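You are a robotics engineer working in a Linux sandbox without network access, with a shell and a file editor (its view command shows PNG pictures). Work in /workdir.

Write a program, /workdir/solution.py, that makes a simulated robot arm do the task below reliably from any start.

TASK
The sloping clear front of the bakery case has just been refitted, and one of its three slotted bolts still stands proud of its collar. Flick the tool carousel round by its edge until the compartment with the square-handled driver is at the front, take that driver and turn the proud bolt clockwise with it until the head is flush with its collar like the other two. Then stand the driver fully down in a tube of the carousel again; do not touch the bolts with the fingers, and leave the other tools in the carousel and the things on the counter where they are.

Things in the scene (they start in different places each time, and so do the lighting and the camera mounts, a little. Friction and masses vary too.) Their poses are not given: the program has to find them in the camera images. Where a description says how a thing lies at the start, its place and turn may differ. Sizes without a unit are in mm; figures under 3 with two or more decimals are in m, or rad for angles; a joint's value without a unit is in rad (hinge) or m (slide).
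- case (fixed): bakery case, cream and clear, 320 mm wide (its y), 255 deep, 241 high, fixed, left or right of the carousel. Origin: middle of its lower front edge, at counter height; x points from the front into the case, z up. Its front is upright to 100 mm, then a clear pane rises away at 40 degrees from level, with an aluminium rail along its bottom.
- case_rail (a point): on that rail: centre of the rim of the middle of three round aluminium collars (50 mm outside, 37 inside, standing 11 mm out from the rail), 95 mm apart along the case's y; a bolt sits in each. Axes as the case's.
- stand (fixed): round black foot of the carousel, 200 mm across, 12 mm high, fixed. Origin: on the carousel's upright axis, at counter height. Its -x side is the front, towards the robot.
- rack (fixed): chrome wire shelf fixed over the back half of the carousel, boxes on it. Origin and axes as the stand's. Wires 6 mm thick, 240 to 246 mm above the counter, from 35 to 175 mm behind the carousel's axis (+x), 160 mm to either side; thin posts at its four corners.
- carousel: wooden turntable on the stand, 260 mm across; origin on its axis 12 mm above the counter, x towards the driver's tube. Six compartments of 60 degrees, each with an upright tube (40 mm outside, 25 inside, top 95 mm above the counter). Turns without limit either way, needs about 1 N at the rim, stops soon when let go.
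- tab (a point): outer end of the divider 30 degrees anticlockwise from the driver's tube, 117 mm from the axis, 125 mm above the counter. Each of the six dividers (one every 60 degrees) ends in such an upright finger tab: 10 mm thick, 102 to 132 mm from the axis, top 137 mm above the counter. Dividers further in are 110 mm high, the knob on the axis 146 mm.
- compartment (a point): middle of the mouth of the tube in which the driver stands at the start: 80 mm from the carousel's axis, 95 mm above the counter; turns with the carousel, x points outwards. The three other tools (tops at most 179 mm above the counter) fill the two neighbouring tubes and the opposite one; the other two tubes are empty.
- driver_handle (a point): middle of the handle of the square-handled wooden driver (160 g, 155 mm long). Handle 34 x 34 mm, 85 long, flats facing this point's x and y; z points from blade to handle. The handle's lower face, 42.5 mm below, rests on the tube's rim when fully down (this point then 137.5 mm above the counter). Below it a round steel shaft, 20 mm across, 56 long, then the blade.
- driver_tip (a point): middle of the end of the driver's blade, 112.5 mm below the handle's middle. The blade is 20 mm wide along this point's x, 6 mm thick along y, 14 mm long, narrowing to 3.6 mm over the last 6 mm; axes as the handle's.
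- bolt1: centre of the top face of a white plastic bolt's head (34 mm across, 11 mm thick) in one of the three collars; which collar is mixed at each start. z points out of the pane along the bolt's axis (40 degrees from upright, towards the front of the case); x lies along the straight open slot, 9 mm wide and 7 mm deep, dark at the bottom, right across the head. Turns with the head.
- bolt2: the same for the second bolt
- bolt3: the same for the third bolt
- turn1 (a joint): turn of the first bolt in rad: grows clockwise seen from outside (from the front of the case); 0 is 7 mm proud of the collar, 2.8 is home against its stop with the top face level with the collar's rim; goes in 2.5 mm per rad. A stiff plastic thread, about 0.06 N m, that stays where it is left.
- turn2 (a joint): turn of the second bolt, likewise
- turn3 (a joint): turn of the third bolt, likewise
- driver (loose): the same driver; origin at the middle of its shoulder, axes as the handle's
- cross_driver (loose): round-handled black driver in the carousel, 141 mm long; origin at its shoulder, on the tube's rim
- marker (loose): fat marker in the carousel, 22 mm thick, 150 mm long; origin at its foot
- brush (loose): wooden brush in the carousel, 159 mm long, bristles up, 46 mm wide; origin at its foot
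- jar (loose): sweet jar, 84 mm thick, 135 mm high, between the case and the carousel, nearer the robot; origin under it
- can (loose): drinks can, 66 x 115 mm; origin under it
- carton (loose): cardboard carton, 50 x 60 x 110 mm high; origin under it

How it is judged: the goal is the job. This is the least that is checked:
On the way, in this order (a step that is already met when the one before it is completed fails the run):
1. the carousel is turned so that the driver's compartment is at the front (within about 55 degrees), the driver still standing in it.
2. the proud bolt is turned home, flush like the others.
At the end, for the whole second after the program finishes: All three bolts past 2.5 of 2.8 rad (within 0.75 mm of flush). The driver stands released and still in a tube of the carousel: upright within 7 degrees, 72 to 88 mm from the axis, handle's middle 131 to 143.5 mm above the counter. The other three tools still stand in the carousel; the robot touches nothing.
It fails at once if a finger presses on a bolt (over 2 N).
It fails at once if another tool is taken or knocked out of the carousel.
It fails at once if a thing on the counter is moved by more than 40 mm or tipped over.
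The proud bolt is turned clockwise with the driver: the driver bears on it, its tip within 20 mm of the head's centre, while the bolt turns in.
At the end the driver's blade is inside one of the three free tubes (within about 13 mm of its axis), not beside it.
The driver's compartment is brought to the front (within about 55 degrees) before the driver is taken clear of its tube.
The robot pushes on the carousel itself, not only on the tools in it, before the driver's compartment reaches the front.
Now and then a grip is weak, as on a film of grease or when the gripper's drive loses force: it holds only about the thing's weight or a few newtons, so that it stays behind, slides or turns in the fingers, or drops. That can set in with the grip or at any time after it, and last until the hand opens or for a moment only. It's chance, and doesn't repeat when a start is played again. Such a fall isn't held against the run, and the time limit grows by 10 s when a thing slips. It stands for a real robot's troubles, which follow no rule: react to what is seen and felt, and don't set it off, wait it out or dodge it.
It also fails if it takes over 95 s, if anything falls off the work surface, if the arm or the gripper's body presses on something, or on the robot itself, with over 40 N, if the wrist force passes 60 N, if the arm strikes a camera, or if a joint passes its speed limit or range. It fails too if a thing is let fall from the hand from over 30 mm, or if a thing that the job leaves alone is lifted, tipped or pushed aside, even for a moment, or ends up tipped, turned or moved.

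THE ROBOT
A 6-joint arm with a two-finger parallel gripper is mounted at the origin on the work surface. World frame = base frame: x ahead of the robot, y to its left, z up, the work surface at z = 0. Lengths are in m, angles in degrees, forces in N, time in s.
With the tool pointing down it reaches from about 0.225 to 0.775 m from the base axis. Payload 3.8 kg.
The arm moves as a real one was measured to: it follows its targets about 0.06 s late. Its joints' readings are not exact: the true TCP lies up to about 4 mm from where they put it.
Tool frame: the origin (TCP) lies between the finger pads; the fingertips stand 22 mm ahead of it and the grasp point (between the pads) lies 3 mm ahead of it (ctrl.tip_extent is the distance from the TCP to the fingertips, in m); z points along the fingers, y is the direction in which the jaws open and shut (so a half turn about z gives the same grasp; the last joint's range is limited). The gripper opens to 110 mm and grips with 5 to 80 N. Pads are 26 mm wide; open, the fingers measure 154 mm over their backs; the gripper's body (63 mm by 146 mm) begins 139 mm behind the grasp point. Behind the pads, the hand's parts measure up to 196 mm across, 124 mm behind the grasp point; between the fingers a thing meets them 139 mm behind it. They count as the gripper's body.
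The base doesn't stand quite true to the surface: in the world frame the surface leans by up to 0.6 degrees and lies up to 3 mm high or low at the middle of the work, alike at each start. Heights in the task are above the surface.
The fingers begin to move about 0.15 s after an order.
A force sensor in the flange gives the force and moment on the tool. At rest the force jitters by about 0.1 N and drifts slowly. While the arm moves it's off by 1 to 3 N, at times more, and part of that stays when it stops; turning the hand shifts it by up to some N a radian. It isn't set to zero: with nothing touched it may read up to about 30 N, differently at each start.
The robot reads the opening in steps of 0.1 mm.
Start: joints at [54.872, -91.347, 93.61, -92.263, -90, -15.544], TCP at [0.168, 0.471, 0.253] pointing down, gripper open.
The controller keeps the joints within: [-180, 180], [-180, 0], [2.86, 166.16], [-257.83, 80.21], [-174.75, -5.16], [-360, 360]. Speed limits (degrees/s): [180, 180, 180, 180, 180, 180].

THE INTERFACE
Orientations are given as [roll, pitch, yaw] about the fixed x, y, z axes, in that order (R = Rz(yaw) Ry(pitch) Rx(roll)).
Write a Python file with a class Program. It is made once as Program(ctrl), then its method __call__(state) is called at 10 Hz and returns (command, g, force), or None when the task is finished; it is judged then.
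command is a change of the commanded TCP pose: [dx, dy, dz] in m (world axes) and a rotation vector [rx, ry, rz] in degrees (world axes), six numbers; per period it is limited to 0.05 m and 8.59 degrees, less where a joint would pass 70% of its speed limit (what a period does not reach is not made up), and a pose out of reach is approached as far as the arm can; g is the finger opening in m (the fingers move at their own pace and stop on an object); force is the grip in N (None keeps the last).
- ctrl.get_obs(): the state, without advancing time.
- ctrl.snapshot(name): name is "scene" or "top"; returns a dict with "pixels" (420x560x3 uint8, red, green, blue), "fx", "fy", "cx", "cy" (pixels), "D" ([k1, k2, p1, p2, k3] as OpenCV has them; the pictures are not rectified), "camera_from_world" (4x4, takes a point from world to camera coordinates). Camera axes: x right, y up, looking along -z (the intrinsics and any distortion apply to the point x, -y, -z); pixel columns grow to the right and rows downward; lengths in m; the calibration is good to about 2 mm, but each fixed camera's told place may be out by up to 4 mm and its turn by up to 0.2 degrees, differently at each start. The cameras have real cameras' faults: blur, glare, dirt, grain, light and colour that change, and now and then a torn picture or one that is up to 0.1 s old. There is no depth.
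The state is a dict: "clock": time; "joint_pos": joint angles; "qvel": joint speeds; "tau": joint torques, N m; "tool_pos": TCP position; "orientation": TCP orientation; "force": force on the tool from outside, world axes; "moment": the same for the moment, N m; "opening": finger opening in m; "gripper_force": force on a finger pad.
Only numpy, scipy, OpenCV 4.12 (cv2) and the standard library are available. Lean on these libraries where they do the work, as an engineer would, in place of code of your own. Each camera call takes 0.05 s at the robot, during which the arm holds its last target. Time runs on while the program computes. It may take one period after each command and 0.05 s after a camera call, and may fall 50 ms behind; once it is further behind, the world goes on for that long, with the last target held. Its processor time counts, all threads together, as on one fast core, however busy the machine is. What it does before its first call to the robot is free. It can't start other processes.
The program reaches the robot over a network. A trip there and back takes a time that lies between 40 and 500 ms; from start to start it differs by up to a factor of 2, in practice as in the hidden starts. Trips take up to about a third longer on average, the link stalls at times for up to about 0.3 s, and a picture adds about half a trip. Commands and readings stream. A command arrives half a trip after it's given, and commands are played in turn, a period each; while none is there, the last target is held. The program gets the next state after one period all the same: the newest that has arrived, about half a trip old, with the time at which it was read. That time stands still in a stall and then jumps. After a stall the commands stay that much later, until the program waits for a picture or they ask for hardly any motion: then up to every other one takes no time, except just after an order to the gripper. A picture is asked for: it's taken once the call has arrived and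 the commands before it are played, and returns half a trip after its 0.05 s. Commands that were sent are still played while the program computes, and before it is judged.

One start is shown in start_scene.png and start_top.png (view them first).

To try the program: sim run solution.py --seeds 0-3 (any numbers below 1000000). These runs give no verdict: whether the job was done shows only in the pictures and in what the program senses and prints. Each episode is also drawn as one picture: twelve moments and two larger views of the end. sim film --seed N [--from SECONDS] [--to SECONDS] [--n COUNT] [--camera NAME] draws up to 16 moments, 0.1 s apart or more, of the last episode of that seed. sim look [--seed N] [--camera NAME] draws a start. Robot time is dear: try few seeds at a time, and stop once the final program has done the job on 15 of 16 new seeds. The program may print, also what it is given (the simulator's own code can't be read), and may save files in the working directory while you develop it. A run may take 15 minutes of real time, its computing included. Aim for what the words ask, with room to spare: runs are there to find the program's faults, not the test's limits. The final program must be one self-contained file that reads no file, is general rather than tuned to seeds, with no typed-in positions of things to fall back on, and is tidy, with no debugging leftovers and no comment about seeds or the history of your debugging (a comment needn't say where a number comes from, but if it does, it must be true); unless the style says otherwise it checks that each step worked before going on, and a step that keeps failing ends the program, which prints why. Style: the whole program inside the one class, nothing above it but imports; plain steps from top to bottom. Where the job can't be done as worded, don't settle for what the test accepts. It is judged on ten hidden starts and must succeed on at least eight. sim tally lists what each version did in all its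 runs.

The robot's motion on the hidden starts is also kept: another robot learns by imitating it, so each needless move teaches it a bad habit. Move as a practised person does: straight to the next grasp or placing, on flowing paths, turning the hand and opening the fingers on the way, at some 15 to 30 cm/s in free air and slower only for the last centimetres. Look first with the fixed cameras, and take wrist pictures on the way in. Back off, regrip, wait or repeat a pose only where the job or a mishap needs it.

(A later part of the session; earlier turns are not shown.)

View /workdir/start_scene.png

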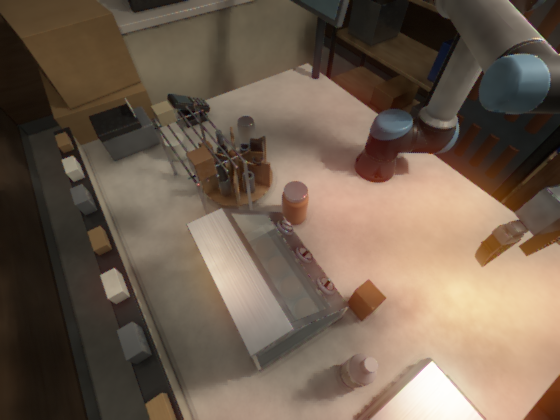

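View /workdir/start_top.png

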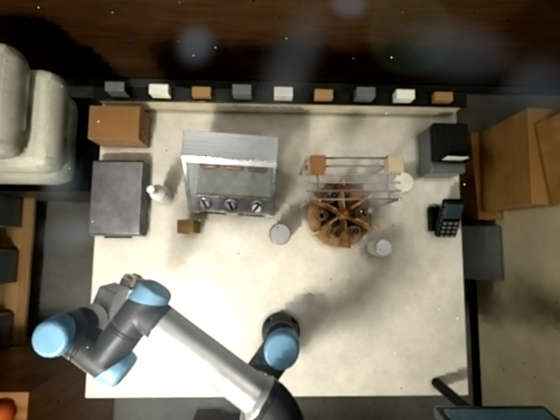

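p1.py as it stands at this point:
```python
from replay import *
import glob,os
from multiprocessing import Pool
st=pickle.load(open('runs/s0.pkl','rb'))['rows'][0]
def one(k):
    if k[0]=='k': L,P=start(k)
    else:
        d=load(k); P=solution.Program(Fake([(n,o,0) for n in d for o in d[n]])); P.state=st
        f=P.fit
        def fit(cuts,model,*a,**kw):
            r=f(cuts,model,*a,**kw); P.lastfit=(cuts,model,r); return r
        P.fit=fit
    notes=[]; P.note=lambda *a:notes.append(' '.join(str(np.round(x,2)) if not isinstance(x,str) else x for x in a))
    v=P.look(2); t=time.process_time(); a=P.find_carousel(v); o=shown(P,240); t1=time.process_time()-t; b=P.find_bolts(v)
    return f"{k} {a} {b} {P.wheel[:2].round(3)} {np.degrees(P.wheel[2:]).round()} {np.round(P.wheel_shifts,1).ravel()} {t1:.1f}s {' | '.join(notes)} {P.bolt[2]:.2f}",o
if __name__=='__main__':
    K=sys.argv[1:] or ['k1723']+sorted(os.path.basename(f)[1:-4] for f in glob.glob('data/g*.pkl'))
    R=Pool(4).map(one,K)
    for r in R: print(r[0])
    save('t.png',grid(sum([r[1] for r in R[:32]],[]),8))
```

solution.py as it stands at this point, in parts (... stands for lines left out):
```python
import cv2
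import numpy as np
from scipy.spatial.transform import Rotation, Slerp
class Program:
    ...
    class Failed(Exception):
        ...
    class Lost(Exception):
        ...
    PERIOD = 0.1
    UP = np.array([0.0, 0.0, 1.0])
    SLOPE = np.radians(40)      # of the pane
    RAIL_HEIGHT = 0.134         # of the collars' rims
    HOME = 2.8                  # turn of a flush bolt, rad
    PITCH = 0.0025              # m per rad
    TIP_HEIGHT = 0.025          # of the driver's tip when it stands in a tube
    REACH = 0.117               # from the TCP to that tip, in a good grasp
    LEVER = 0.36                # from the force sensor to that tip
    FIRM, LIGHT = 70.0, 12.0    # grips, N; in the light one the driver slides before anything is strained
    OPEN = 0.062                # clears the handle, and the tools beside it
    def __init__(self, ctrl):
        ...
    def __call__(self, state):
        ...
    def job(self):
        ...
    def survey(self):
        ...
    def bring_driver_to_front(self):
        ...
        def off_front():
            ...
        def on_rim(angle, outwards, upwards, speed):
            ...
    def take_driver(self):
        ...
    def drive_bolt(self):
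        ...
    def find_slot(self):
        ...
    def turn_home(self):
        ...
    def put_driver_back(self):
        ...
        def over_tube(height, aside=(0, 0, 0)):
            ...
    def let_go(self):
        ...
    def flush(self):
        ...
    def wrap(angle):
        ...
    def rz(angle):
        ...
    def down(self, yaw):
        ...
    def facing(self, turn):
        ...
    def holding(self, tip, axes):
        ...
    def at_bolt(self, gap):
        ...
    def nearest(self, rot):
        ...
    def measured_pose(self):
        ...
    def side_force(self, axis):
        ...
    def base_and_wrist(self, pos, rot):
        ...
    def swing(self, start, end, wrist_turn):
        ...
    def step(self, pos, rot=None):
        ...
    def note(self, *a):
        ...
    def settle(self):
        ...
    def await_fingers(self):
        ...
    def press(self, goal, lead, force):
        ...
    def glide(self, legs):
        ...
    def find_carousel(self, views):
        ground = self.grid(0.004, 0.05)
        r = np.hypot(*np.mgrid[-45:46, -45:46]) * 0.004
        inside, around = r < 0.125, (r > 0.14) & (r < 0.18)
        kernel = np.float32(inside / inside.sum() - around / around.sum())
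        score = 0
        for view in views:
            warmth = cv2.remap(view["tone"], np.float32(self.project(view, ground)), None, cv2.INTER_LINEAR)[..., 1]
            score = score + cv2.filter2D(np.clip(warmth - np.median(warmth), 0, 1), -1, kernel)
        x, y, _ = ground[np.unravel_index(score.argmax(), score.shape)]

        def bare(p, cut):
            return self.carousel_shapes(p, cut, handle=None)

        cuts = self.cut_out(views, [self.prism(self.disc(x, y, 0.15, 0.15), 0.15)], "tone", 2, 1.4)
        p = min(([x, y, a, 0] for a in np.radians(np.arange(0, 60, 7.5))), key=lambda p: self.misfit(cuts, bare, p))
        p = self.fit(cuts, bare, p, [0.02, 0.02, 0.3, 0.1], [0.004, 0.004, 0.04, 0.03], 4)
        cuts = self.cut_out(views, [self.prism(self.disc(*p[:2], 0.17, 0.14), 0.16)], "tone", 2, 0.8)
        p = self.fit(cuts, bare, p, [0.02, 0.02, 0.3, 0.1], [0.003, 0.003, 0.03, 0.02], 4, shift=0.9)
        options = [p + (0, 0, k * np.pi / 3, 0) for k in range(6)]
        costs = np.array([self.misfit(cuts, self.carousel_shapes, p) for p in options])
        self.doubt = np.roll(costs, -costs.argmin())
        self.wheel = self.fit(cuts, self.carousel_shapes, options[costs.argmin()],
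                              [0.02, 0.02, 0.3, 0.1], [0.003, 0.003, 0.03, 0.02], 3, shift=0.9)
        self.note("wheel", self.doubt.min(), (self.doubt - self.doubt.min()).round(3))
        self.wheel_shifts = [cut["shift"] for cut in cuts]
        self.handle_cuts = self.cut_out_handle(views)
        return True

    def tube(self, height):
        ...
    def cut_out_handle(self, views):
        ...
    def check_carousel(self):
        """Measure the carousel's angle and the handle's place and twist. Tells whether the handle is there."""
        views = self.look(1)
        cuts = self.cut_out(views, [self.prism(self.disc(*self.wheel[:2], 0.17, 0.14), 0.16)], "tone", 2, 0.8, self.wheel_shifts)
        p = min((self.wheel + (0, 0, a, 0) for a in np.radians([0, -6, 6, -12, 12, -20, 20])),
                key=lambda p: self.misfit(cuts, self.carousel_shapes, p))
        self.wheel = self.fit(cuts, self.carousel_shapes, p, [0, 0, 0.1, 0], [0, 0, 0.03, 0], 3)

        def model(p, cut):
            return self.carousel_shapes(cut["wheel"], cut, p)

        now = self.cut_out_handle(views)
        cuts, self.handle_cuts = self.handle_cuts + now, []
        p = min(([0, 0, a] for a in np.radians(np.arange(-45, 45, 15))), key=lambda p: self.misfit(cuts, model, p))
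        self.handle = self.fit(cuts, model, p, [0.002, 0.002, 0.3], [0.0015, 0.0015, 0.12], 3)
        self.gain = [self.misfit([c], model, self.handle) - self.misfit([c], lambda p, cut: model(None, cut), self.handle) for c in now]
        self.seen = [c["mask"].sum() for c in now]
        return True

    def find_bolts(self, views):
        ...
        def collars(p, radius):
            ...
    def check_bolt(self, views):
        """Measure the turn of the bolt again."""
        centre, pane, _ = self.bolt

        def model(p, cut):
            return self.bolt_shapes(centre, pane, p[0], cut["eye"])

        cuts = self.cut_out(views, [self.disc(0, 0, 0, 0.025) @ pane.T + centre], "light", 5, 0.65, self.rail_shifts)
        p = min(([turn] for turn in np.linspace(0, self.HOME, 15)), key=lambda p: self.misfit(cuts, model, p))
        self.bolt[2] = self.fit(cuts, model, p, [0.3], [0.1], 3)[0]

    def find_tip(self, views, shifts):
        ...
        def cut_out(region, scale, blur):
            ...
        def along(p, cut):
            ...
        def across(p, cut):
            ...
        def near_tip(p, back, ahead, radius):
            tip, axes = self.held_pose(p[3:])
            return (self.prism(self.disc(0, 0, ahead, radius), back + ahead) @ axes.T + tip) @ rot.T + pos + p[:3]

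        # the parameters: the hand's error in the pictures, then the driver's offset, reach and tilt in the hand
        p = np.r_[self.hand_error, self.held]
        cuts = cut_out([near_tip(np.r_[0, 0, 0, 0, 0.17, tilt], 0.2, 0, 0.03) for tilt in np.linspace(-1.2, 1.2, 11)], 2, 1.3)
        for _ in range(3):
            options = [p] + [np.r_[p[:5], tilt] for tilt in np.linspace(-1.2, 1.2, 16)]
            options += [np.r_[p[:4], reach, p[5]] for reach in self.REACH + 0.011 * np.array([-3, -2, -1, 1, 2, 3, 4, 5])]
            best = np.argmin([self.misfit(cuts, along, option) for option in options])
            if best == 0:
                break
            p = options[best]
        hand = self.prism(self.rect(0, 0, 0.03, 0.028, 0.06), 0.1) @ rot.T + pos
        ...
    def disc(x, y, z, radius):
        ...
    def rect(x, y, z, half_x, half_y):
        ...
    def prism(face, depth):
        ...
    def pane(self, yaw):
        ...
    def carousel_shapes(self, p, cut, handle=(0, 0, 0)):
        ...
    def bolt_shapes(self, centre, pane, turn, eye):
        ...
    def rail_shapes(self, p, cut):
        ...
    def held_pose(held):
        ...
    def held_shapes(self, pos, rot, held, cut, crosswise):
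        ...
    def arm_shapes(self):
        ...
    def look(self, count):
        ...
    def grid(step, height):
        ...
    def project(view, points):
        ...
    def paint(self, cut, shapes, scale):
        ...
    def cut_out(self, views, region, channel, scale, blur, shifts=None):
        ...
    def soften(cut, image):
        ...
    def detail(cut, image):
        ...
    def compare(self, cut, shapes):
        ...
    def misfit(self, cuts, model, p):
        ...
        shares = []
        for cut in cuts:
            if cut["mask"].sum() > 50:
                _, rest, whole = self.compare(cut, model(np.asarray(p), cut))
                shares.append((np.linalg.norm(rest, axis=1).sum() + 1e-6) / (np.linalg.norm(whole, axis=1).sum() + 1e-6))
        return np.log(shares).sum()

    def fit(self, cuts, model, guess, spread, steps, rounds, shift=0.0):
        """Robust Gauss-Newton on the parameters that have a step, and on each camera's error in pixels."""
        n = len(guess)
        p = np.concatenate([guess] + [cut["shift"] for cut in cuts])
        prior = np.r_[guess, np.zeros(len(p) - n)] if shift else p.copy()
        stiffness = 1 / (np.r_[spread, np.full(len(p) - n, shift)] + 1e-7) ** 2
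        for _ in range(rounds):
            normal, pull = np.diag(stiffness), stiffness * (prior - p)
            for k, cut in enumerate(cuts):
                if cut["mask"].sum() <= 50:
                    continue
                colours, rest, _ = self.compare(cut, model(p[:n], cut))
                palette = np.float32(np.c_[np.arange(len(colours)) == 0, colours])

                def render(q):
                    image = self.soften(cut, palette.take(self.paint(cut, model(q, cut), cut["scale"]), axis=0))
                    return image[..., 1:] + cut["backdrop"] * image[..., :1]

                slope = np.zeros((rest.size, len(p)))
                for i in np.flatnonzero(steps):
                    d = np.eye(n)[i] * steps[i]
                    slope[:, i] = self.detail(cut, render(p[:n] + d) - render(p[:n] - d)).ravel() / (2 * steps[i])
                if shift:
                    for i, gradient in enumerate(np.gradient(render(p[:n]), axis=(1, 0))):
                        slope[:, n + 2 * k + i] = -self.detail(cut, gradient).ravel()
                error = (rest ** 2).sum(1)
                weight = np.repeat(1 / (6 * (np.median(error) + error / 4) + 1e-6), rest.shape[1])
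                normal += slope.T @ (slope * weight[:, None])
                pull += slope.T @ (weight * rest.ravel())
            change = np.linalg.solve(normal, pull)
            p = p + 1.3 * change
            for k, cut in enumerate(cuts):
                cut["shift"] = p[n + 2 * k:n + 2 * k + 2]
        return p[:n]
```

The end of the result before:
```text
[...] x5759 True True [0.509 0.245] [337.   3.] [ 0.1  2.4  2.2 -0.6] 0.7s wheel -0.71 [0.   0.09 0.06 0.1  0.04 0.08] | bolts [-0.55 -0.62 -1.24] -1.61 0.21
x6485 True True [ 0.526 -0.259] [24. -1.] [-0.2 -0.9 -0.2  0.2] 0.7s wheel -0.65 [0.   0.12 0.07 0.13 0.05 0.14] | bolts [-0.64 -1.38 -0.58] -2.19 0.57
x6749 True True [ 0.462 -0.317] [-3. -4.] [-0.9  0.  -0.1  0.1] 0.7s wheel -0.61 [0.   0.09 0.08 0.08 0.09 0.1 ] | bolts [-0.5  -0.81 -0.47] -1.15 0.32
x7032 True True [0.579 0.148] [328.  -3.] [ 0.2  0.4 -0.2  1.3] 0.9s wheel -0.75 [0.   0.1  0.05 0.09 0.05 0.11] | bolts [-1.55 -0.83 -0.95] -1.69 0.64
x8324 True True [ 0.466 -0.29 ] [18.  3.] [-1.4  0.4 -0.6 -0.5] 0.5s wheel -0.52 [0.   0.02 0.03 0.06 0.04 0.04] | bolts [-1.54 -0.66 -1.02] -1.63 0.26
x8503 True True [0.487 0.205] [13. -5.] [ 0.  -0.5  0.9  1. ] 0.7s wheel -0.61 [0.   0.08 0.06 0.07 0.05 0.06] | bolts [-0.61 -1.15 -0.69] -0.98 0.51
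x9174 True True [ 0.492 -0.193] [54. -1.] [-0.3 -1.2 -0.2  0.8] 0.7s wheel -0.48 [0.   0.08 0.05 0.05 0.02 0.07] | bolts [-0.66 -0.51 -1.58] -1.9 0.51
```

```bash
cd /workdir; python3 - <<'E'
s=open('solution.py').read()
def rep(a,b,n=1):
    global s
    assert s.count(a)>=1,a
    s=s.replace(a,b)
def between(a,b,new):
    global s
    i=s.index(a); j=s.index(b,i); s=s[:i]+new+s[j:]
between('        cuts = self.cut_out(views, [self.prism(self.disc(x, y, 0.15','    def tube(','''        cuts = self.cut_out(views, [self.prism(self.disc(x, y, 0.15, 0.15), 0.15)], "tone", 2, 1.2)
        nearby = [(0, 0)] + [r * self.rz(a)[:2, 0] for r, n in ((0.012, 6), (0.024, 12)) for a in np.arange(n) * 2 * np.pi / n]
        p = np.array([x, y, 0, 0])
        for _ in range(3):
            p = self.best(cuts, bare, [np.r_[p[:2], angle, p[3]] for angle in np.radians(np.arange(0, 60, 7.5))])
            p = self.best(cuts, bare, [p + (dx, dy, 0, 0) for dx, dy in nearby])
            p = self.best(cuts, bare, [np.r_[p[:3], yaw] for yaw in np.radians(np.arange(-9, 10, 3))])
            p = self.fit(cuts, bare, p, [0.02, 0.02, 0.3, 0.1], [0.004, 0.004, 0.04, 0.03], 3)
            fine = self.cut_out(views, [self.prism(self.disc(*p[:2], 0.17, 0.14), 0.16)], "tone", 2, 0.8)
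            p = self.fit(fine, bare, p, [0.02, 0.02, 0.3, 0.1], [0.003, 0.003, 0.03, 0.02], 5, shift=1.2)
            self.doubts = self.doubt_per_tube(fine, p)
            self.note("wheel", self.doubts.min(), np.sort(self.doubts - self.doubts.min()).round(3)[1:3])
            if self.doubts.min() < -0.4:
                break
        else:
            return False
        self.wheel = p
        self.choose_tube()
        self.wheel = self.fit(fine, self.carousel_shapes, self.wheel, [0.02, 0.02, 0.3, 0.1], [0.003, 0.003, 0.03, 0.02], 2, shift=1.2)
        self.wheel_shifts = [cut["shift"] for cut in fine]
        self.handle_cuts = self.cut_out_handle(views)
        return True

    def doubt_per_tube(self, cuts, wheel):
        """How badly the pictures fit with the driver in each of the six tubes."""
        return np.array([self.misfit(cuts, self.carousel_shapes, wheel + (0, 0, k * np.pi / 3, 0)) for k in range(6)])

    def choose_tube(self):
        k = self.doubts.argmin()
        self.wheel[2] += k * np.pi / 3
        self.doubts = np.roll(self.doubts, -k)

''')
rep('''        p = min((self.wheel + (0, 0, a, 0) for a in np.radians([0, -6, 6, -12, 12, -20, 20])),
                key=lambda p: self.misfit(cuts, self.carousel_shapes, p))
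        self.wheel = self.fit(cuts, self.carousel_shapes, p, [0, 0, 0.1, 0], [0, 0, 0.03, 0], 3)
''','''        p = self.best(cuts, self.carousel_shapes, [self.wheel + (0, 0, a, 0) for a in np.radians([0, -7, 7, -14, 14, -22, 22])])
        self.wheel = self.fit(cuts, self.carousel_shapes, p, [0, 0, 0.1, 0], [0, 0, 0.03, 0], 3)
        if self.handle_cuts:    # not yet touched: a second opinion on which tube holds the driver
            self.doubts += self.doubt_per_tube(cuts, self.wheel)
            self.note("doubts", (self.doubts - self.doubts.min()).round(2))
            if self.doubts.argmin():
                self.choose_tube()
                self.handle_cuts = []
''')
rep('''        p = min(([0, 0, a] for a in np.radians(np.arange(-45, 45, 15))), key=lambda p: self.misfit(cuts, model, p))
''','''        p = self.best(cuts, model, [(0, 0, twist) for twist in np.radians(np.arange(-45, 45, 15))])
''')
rep('''        p = min(([turn] for turn in np.linspace(0, self.HOME, 15)), key=lambda p: self.misfit(cuts, model, p))
''','''        p = self.best(cuts, model, np.linspace(0, self.HOME, 15)[:, None])
''')
rep('''    def fit(self,''','''    def best(self, cuts, model, options):
        return min(options, key=lambda p: self.misfit(cuts, model, p))

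    def fit(self,''')
rep('''            best = np.argmin([self.misfit(cuts, along, option) for option in options])
            if best == 0:
                break
            p = options[best]
''','''            p = self.best(cuts, along, options)
            if p is options[0]:
                break
''')
rep('shift=0.9','shift=1.2')
open('solution.py','w').write(s)
E
OMP_NUM_THREADS=1 python3 p1.py | cut -d' ' -f1,2,4-
```

View /workdir/t.png

```text
k1723 True [0.509 0.16 ] [14. -5.] [ 0.1  1.4  1.2 -0.7] 1.2s wheel -0.62 [0.03 0.05] | bolts [-0.49 -0.5  -0.94] -1.26 0.09
0 True [0.489 0.266] [36. -5.] [-1.2  0.9  1.8 -0.7] 1.3s wheel -0.6 [0.06 0.07] | bolts [-0.93 -1.5  -0.96] -1.76 0.24
1 True [ 0.533 -0.267] [324.   5.] [-1.   1.3 -0.5  0.2] 1.0s wheel -0.68 [0.06 0.08] | bolts [-0.4  -1.07 -0.4 ] -1.26 0.43
10 True [0.577 0.138] [316.  -4.] [-0.2  1.5  0.9  0.1] 0.9s wheel -0.67 [0.05 0.06] | bolts [-0.9  -1.7  -1.04] -2.02 0.45
11 True [0.509 0.16 ] [14. -5.] [ 0.   1.6  1.4 -0.8] 1.0s wheel -0.64 [0.03 0.05] | bolts [-0.53 -0.51 -0.97] -1.3 0.10
2 True [0.494 0.272] [49. -4.] [ 0.4  2.4  1.4 -2.4] 1.3s wheel -0.71 [0.04 0.05] | bolts [-0.46 -1.28 -0.56] -1.49 0.20
3 True [ 0.55  -0.271] [336.   1.] [-1.8 -0.9 -0.2  1.9] 0.7s wheel -0.66 [0.07 0.08] | bolts [-0.71 -1.48 -0.7 ] -1.74 0.66
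4 True [0.508 0.096] [49. -4.] [-0.2 -1.   0.9  0.3] 0.8s wheel -0.71 [0.04 0.06] | bolts [-0.78 -1.46 -0.8 ] -1.88 0.44
5 True [ 0.525 -0.213] [345.  -3.] [-0.3  0.5 -0.6 -0.9] 0.7s wheel -0.52 [0.05 0.07] | bolts [-1.38 -0.66 -0.91] -2.08 0.44
6 True [0.484 0.181] [307.  -1.] [-0.3  1.7  1.5 -1.3] 0.9s wheel -0.61 [0.04 0.04] | bolts [-0.56 -0.56 -1.29] -1.61 0.11
7 True [ 0.476 -0.289] [53. -3.] [-1.4 -0.4  2.3  0.2] 0.9s wheel -0.71 [0.05 0.1 ] | bolts [-0.85 -1.45 -0.81] -1.71 0.14
8 True [0.489 0.231] [335.   3.] [-0.9  1.4  1.8 -0.8] 0.8s wheel -0.67 [0.04 0.04] | bolts [-0.5  -1.14 -0.47] -1.3 0.33
9 True [ 0.504 -0.274] [342.   3.] [-0.7 -1.6 -0.6  0.1] 1.1s wheel -0.52 [0.04 0.05] | bolts [-1.21 -0.85 -0.97] -1.29 0.35
x10243 True [0.546 0.213] [340.  -4.] [-1.2  1.5  1.2  0.6] 1.3s wheel -0.64 [0.04 0.06] | bolts [-0.63 -0.79 -0.64] -0.96 0.25
x10919 True [ 0.563 -0.192] [349.   2.] [-0.1  2.5  1.7 -0.7] 1.1s wheel -0.53 [0.04 0.05] | bolts [-0.94 -0.85 -1.69] -2.41 0.19
x1154 True [ 0.544 -0.221] [338.   3.] [-0.3 -0.2  0.9  0.9] 1.2s wheel -0.53 [0.06 0.06] | bolts [-1.52 -0.71 -0.9 ] -2.01 0.55
x12170 True [0.509 0.127] [322.   5.] [ 0.5 -0.3  0.1 -0.4] 0.9s wheel -0.84 [0.07 0.08] | bolts [-0.71 -1.33 -0.74] -1.44 0.54
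x12237 True [ 0.488 -0.333] [310.   1.] [-1.2 -0.8 -0.9 -0.2] 1.0s wheel -0.6 [0.03 0.05] | bolts [-1.21 -0.52 -0.61] -1.49 0.53
x13146 True [0.591 0.191] [52. -5.] [ 0.9  1.   1.2 -0.3] 1.1s wheel -0.67 [0.04 0.06] | bolts [-1.9  -1.03 -1.2 ] -2.09 0.12
x13606 True [0.489 0.111] [22.  2.] [-1.9  1.5  1.7 -0.4] 1.1s wheel -0.64 [0.05 0.06] | bolts [-0.68 -1.26 -0.78] -1.3 0.59
x14387 True [0.588 0.179] [313.  -4.] [-1.1  1.6  2.4 -2.7] 1.3s wheel -0.57 [0.04 0.05] | bolts [-0.36 -1.42 -0.41] -1.52 0.61
x1519 True [ 0.583 -0.101] [44.  5.] [-0.9  0.1 -0.9 -0.1] 1.1s wheel -0.61 [0.04 0.07] | bolts [-1.54 -0.64 -1.01] -2.38 0.21
x15325 True [ 0.516 -0.151] [328.  -4.] [0.8 0.9 0.2 0.5] 1.1s wheel -0.59 [0.05 0.07] | bolts [-0.84 -0.69 -1.41] -1.96 0.19
x17277 True [0.546 0.289] [47. -4.] [ 0.8  1.4  1.9 -0.9] 1.3s wheel -0.74 [0.07 0.08] | bolts [-1.19 -0.53 -0.71] -1.41 0.15
x17537 True [ 0.481 -0.21 ] [38.  4.] [-1.9  0.4 -0.5 -0.1] 0.8s wheel -0.57 [0.05 0.05] | bolts [-0.91 -0.68 -1.55] -2.47 0.36
x18770 True [ 0.568 -0.282] [51. -2.] [1.1 0.6 1.7 0.9] 1.1s wheel -0.57 [0.04 0.09] | bolts [-0.76 -1.47 -0.8 ] -1.91 0.27
x19972 True [ 0.571 -0.131] [-4. -1.] [-0.9 -1.4 -0.4  0.1] 0.9s wheel -0.63 [0.07 0.09] | bolts [-0.7  -0.6  -1.47] -2.24 0.27
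x20905 True [0.514 0.118] [23. -1.] [-1.9 -0.7  0.1  0.5] 0.8s wheel -0.64 [0.04 0.05] | bolts [-0.47 -1.18 -0.51] -1.4 0.64
x22738 True [ 0.544 -0.282] [35. -6.] [-0.1  0.9 -0.4  1.3] 0.7s wheel -0.64 [0.04 0.08] | bolts [-0.51 -1.47 -0.58] -1.82 0.33
x23835 True [0.526 0.123] [4. 2.] [ 0.3 -0.2  0.2  0.3] 0.8s wheel -0.57 [0.03 0.04] | bolts [-0.42 -0.36 -1.29] -1.4 0.55
x24029 True [0.6   0.197] [60.  6.] [-0.1  0.9  1.7  2.5] 0.8s wheel -0.73 [0.07 0.1 ] | bolts [-0.9  -1.53 -0.93] -1.69 0.08
x26642 True [ 0.502 -0.236] [336.   4.] [-1.1 -2.  -0.3 -0. ] 0.7s wheel -0.59 [0.02 0.03] | bolts [-0.77 -0.5  -0.42] -1.36 0.52
x27258 True [ 0.448 -0.263] [45. -4.] [-1.2 -1.4  0.1 -0.7] 0.8s wheel -0.62 [0.04 0.07] | bolts [-1.14 -0.78 -1.65] -1.84 0.08
x2869 True [ 0.483 -0.28 ] [353.   0.] [-2.3  0.4  0.8  2.3] 0.7s wheel -0.65 [0.05 0.07] | bolts [-0.73 -1.44 -0.7 ] -1.74 0.49
x3188 True [0.478 0.162] [310.  -3.] [-1.7  0.6 -0.1  2. ] 0.8s wheel -0.64 [0.01 0.02] | bolts [-0.61 -1.07 -0.66] -1.08 0.12
x32419 True [0.502 0.197] [17. -1.] [-2.5 -0.6  0.8  0.7] 0.9s wheel -0.63 [0.02 0.03] | bolts [-0.79 -1.49 -0.85] -1.55 0.20
x33829 True [0.554 0.229] [38.  2.] [-0.9  0.1  3.6 -0.4] 1.1s wheel -0.65 [0.05 0.05] | bolts [-0.66 -0.57 -1.5 ] -1.93 0.20
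x3450 True [0.526 0.213] [46. -2.] [ 0.3 -0.5  1.2 -1.6] 1.1s wheel -0.68 [0.06 0.08] | bolts [-0.57 -0.56 -1.12] -1.38 0.46
x3537 True [0.493 0.208] [340.   2.] [ 0.5 -0.2  1.9 -1.1] 0.9s wheel -0.55 [0.05 0.05] | bolts [-0.69 -0.62 -1.39] -1.7 0.42
x36556 True [0.57  0.185] [12. -2.] [-0.5  0.7  1.7  0.3] 1.1s wheel -0.41 [0.05 0.05] | bolts [-0.67 -1.05 -0.68] -1.12 0.15
x37207 True [ 0.528 -0.256] [22.  3.] [ 0.1 -0.4  2.1  1.1] 1.0s wheel -0.56 [0.04 0.05] | bolts [-0.81 -1.46 -0.79] -1.73 0.17
x38006 True [0.519 0.333] [33.  1.] [-1.2  0.2  0.8  0.1] 1.3s wheel -0.69 [0.06 0.06] | bolts [-0.83 -1.41 -0.78] -1.88 0.19
x38424 True [0.473 0.183] [355.   0.] [-1.8 -2.9 -1.   0.1] 0.9s wheel -0.91 [0.04 0.06] | bolts [-0.85 -0.57 -0.78] -1.2 0.14
x39127 True [0.508 0.246] [12. -3.] [-0.3  0.1  1.  -0.4] 0.9s wheel -0.9 [0.07 0.08] | bolts [-0.7  -0.65 -1.44] -1.98 0.09
x39479 True [0.533 0.148] [15.  5.] [-0.4 -1.3  0.7 -0.8] 0.8s wheel -0.58 [0.03 0.04] | bolts [-0.89 -1.5  -0.89] -1.48 0.48
x4034 True [0.467 0.276] [342.   5.] [-0.7 -0.6  1.3 -0.9] 0.9s wheel -0.69 [0.05 0.05] | bolts [-1.38 -0.79 -0.9 ] -1.74 0.47
x41737 True [ 0.499 -0.253] [34.  4.] [-1.8 -1.3  0.4  1.2] 0.7s wheel -0.6 [0.04 0.07] | bolts [-1.17 -0.5  -0.78] -1.57 0.58
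x42182 True [0.493 0.316] [26.  1.] [-0.5  0.2  1.6  1.8] 1.2s wheel -0.62 [0.04 0.05] | bolts [-0.59 -0.55 -0.98] -0.83 0.54
x4257 True [0.5   0.159] [330.  -4.] [ 0.5 -1.  -1.6  0.2] 1.2s wheel -0.65 [0.04 0.06] | bolts [-1.48 -0.89 -1.04] -1.83 0.55
x43942 True [0.528 0.133] [341.  -1.] [ 0.5 -0.3  1.9 -0.7] 0.9s wheel -0.74 [0.02 0.05] | bolts [-0.61 -0.64 -1.13] -1.11 0.68
x44165 True [0.483 0.11 ] [319.  -5.] [-2.9  0.5  0.6  0.9] 1.2s wheel -0.67 [0.02 0.04] | bolts [-0.58 -0.59 -0.99] -1.24 0.41
x46471 True [0.552 0.292] [57.  6.] [-2.5  1.4  2.3 -0.5] 0.9s wheel -0.8 [0.08 0.08] | bolts [-1.47 -0.82 -0.93] -1.88 0.36
x46793 True [0.566 0.154] [19.  2.] [-0.2  2.4  2.6 -1.2] 0.8s wheel -0.44 [0.03 0.03] | bolts [-1.44 -0.71 -0.77] -1.95 0.60
x4967 True [ 0.551 -0.122] [39.  2.] [0.5 0.3 0.5 0. ] 1.0s wheel -0.64 [0.06 0.08] | bolts [-0.97 -0.75 -1.62] -1.57 0.44
x5759 True [0.509 0.245] [337.   3.] [ 0.2  2.5  2.3 -0.9] 0.9s wheel -0.71 [0.04 0.06] | bolts [-0.6  -0.61 -1.26] -1.59 0.20
x6485 True [ 0.525 -0.257] [24. -1.] [ 0.3 -1.3 -0.7 -0.1] 1.0s wheel -0.65 [0.05 0.07] | bolts [-0.65 -1.38 -0.58] -2.22 0.57
x6749 True [ 0.461 -0.316] [-3. -4.] [-0.8 -0.  -0.2 -0. ] 0.8s wheel -0.61 [0.08 0.08] | bolts [-0.5  -0.81 -0.49] -1.13 0.32
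x7032 True [0.576 0.145] [328.  -4.] [-0.9 -0.4 -0.4  3.1] 1.0s wheel -0.77 [0.04 0.04] | bolts [-1.55 -0.83 -0.96] -1.69 0.64
x8324 True [ 0.465 -0.29 ] [18.  3.] [-1.3  0.4 -0.6 -0.6] 0.7s wheel -0.52 [0.02 0.03] | bolts [-1.54 -0.66 -1.02] -1.63 0.27
x8503 True [0.487 0.204] [13. -5.] [-0.2 -0.4  1.2  1.1] 0.8s wheel -0.61 [0.05 0.06] | bolts [-0.6  -1.15 -0.7 ] -0.96 0.49
x9174 True [ 0.493 -0.193] [54. -1.] [-0.3 -0.8  0.3  0.6] 1.1s wheel -0.48 [0.02 0.05] | bolts [-0.67 -0.52 -1.57] -1.89 0.51
```

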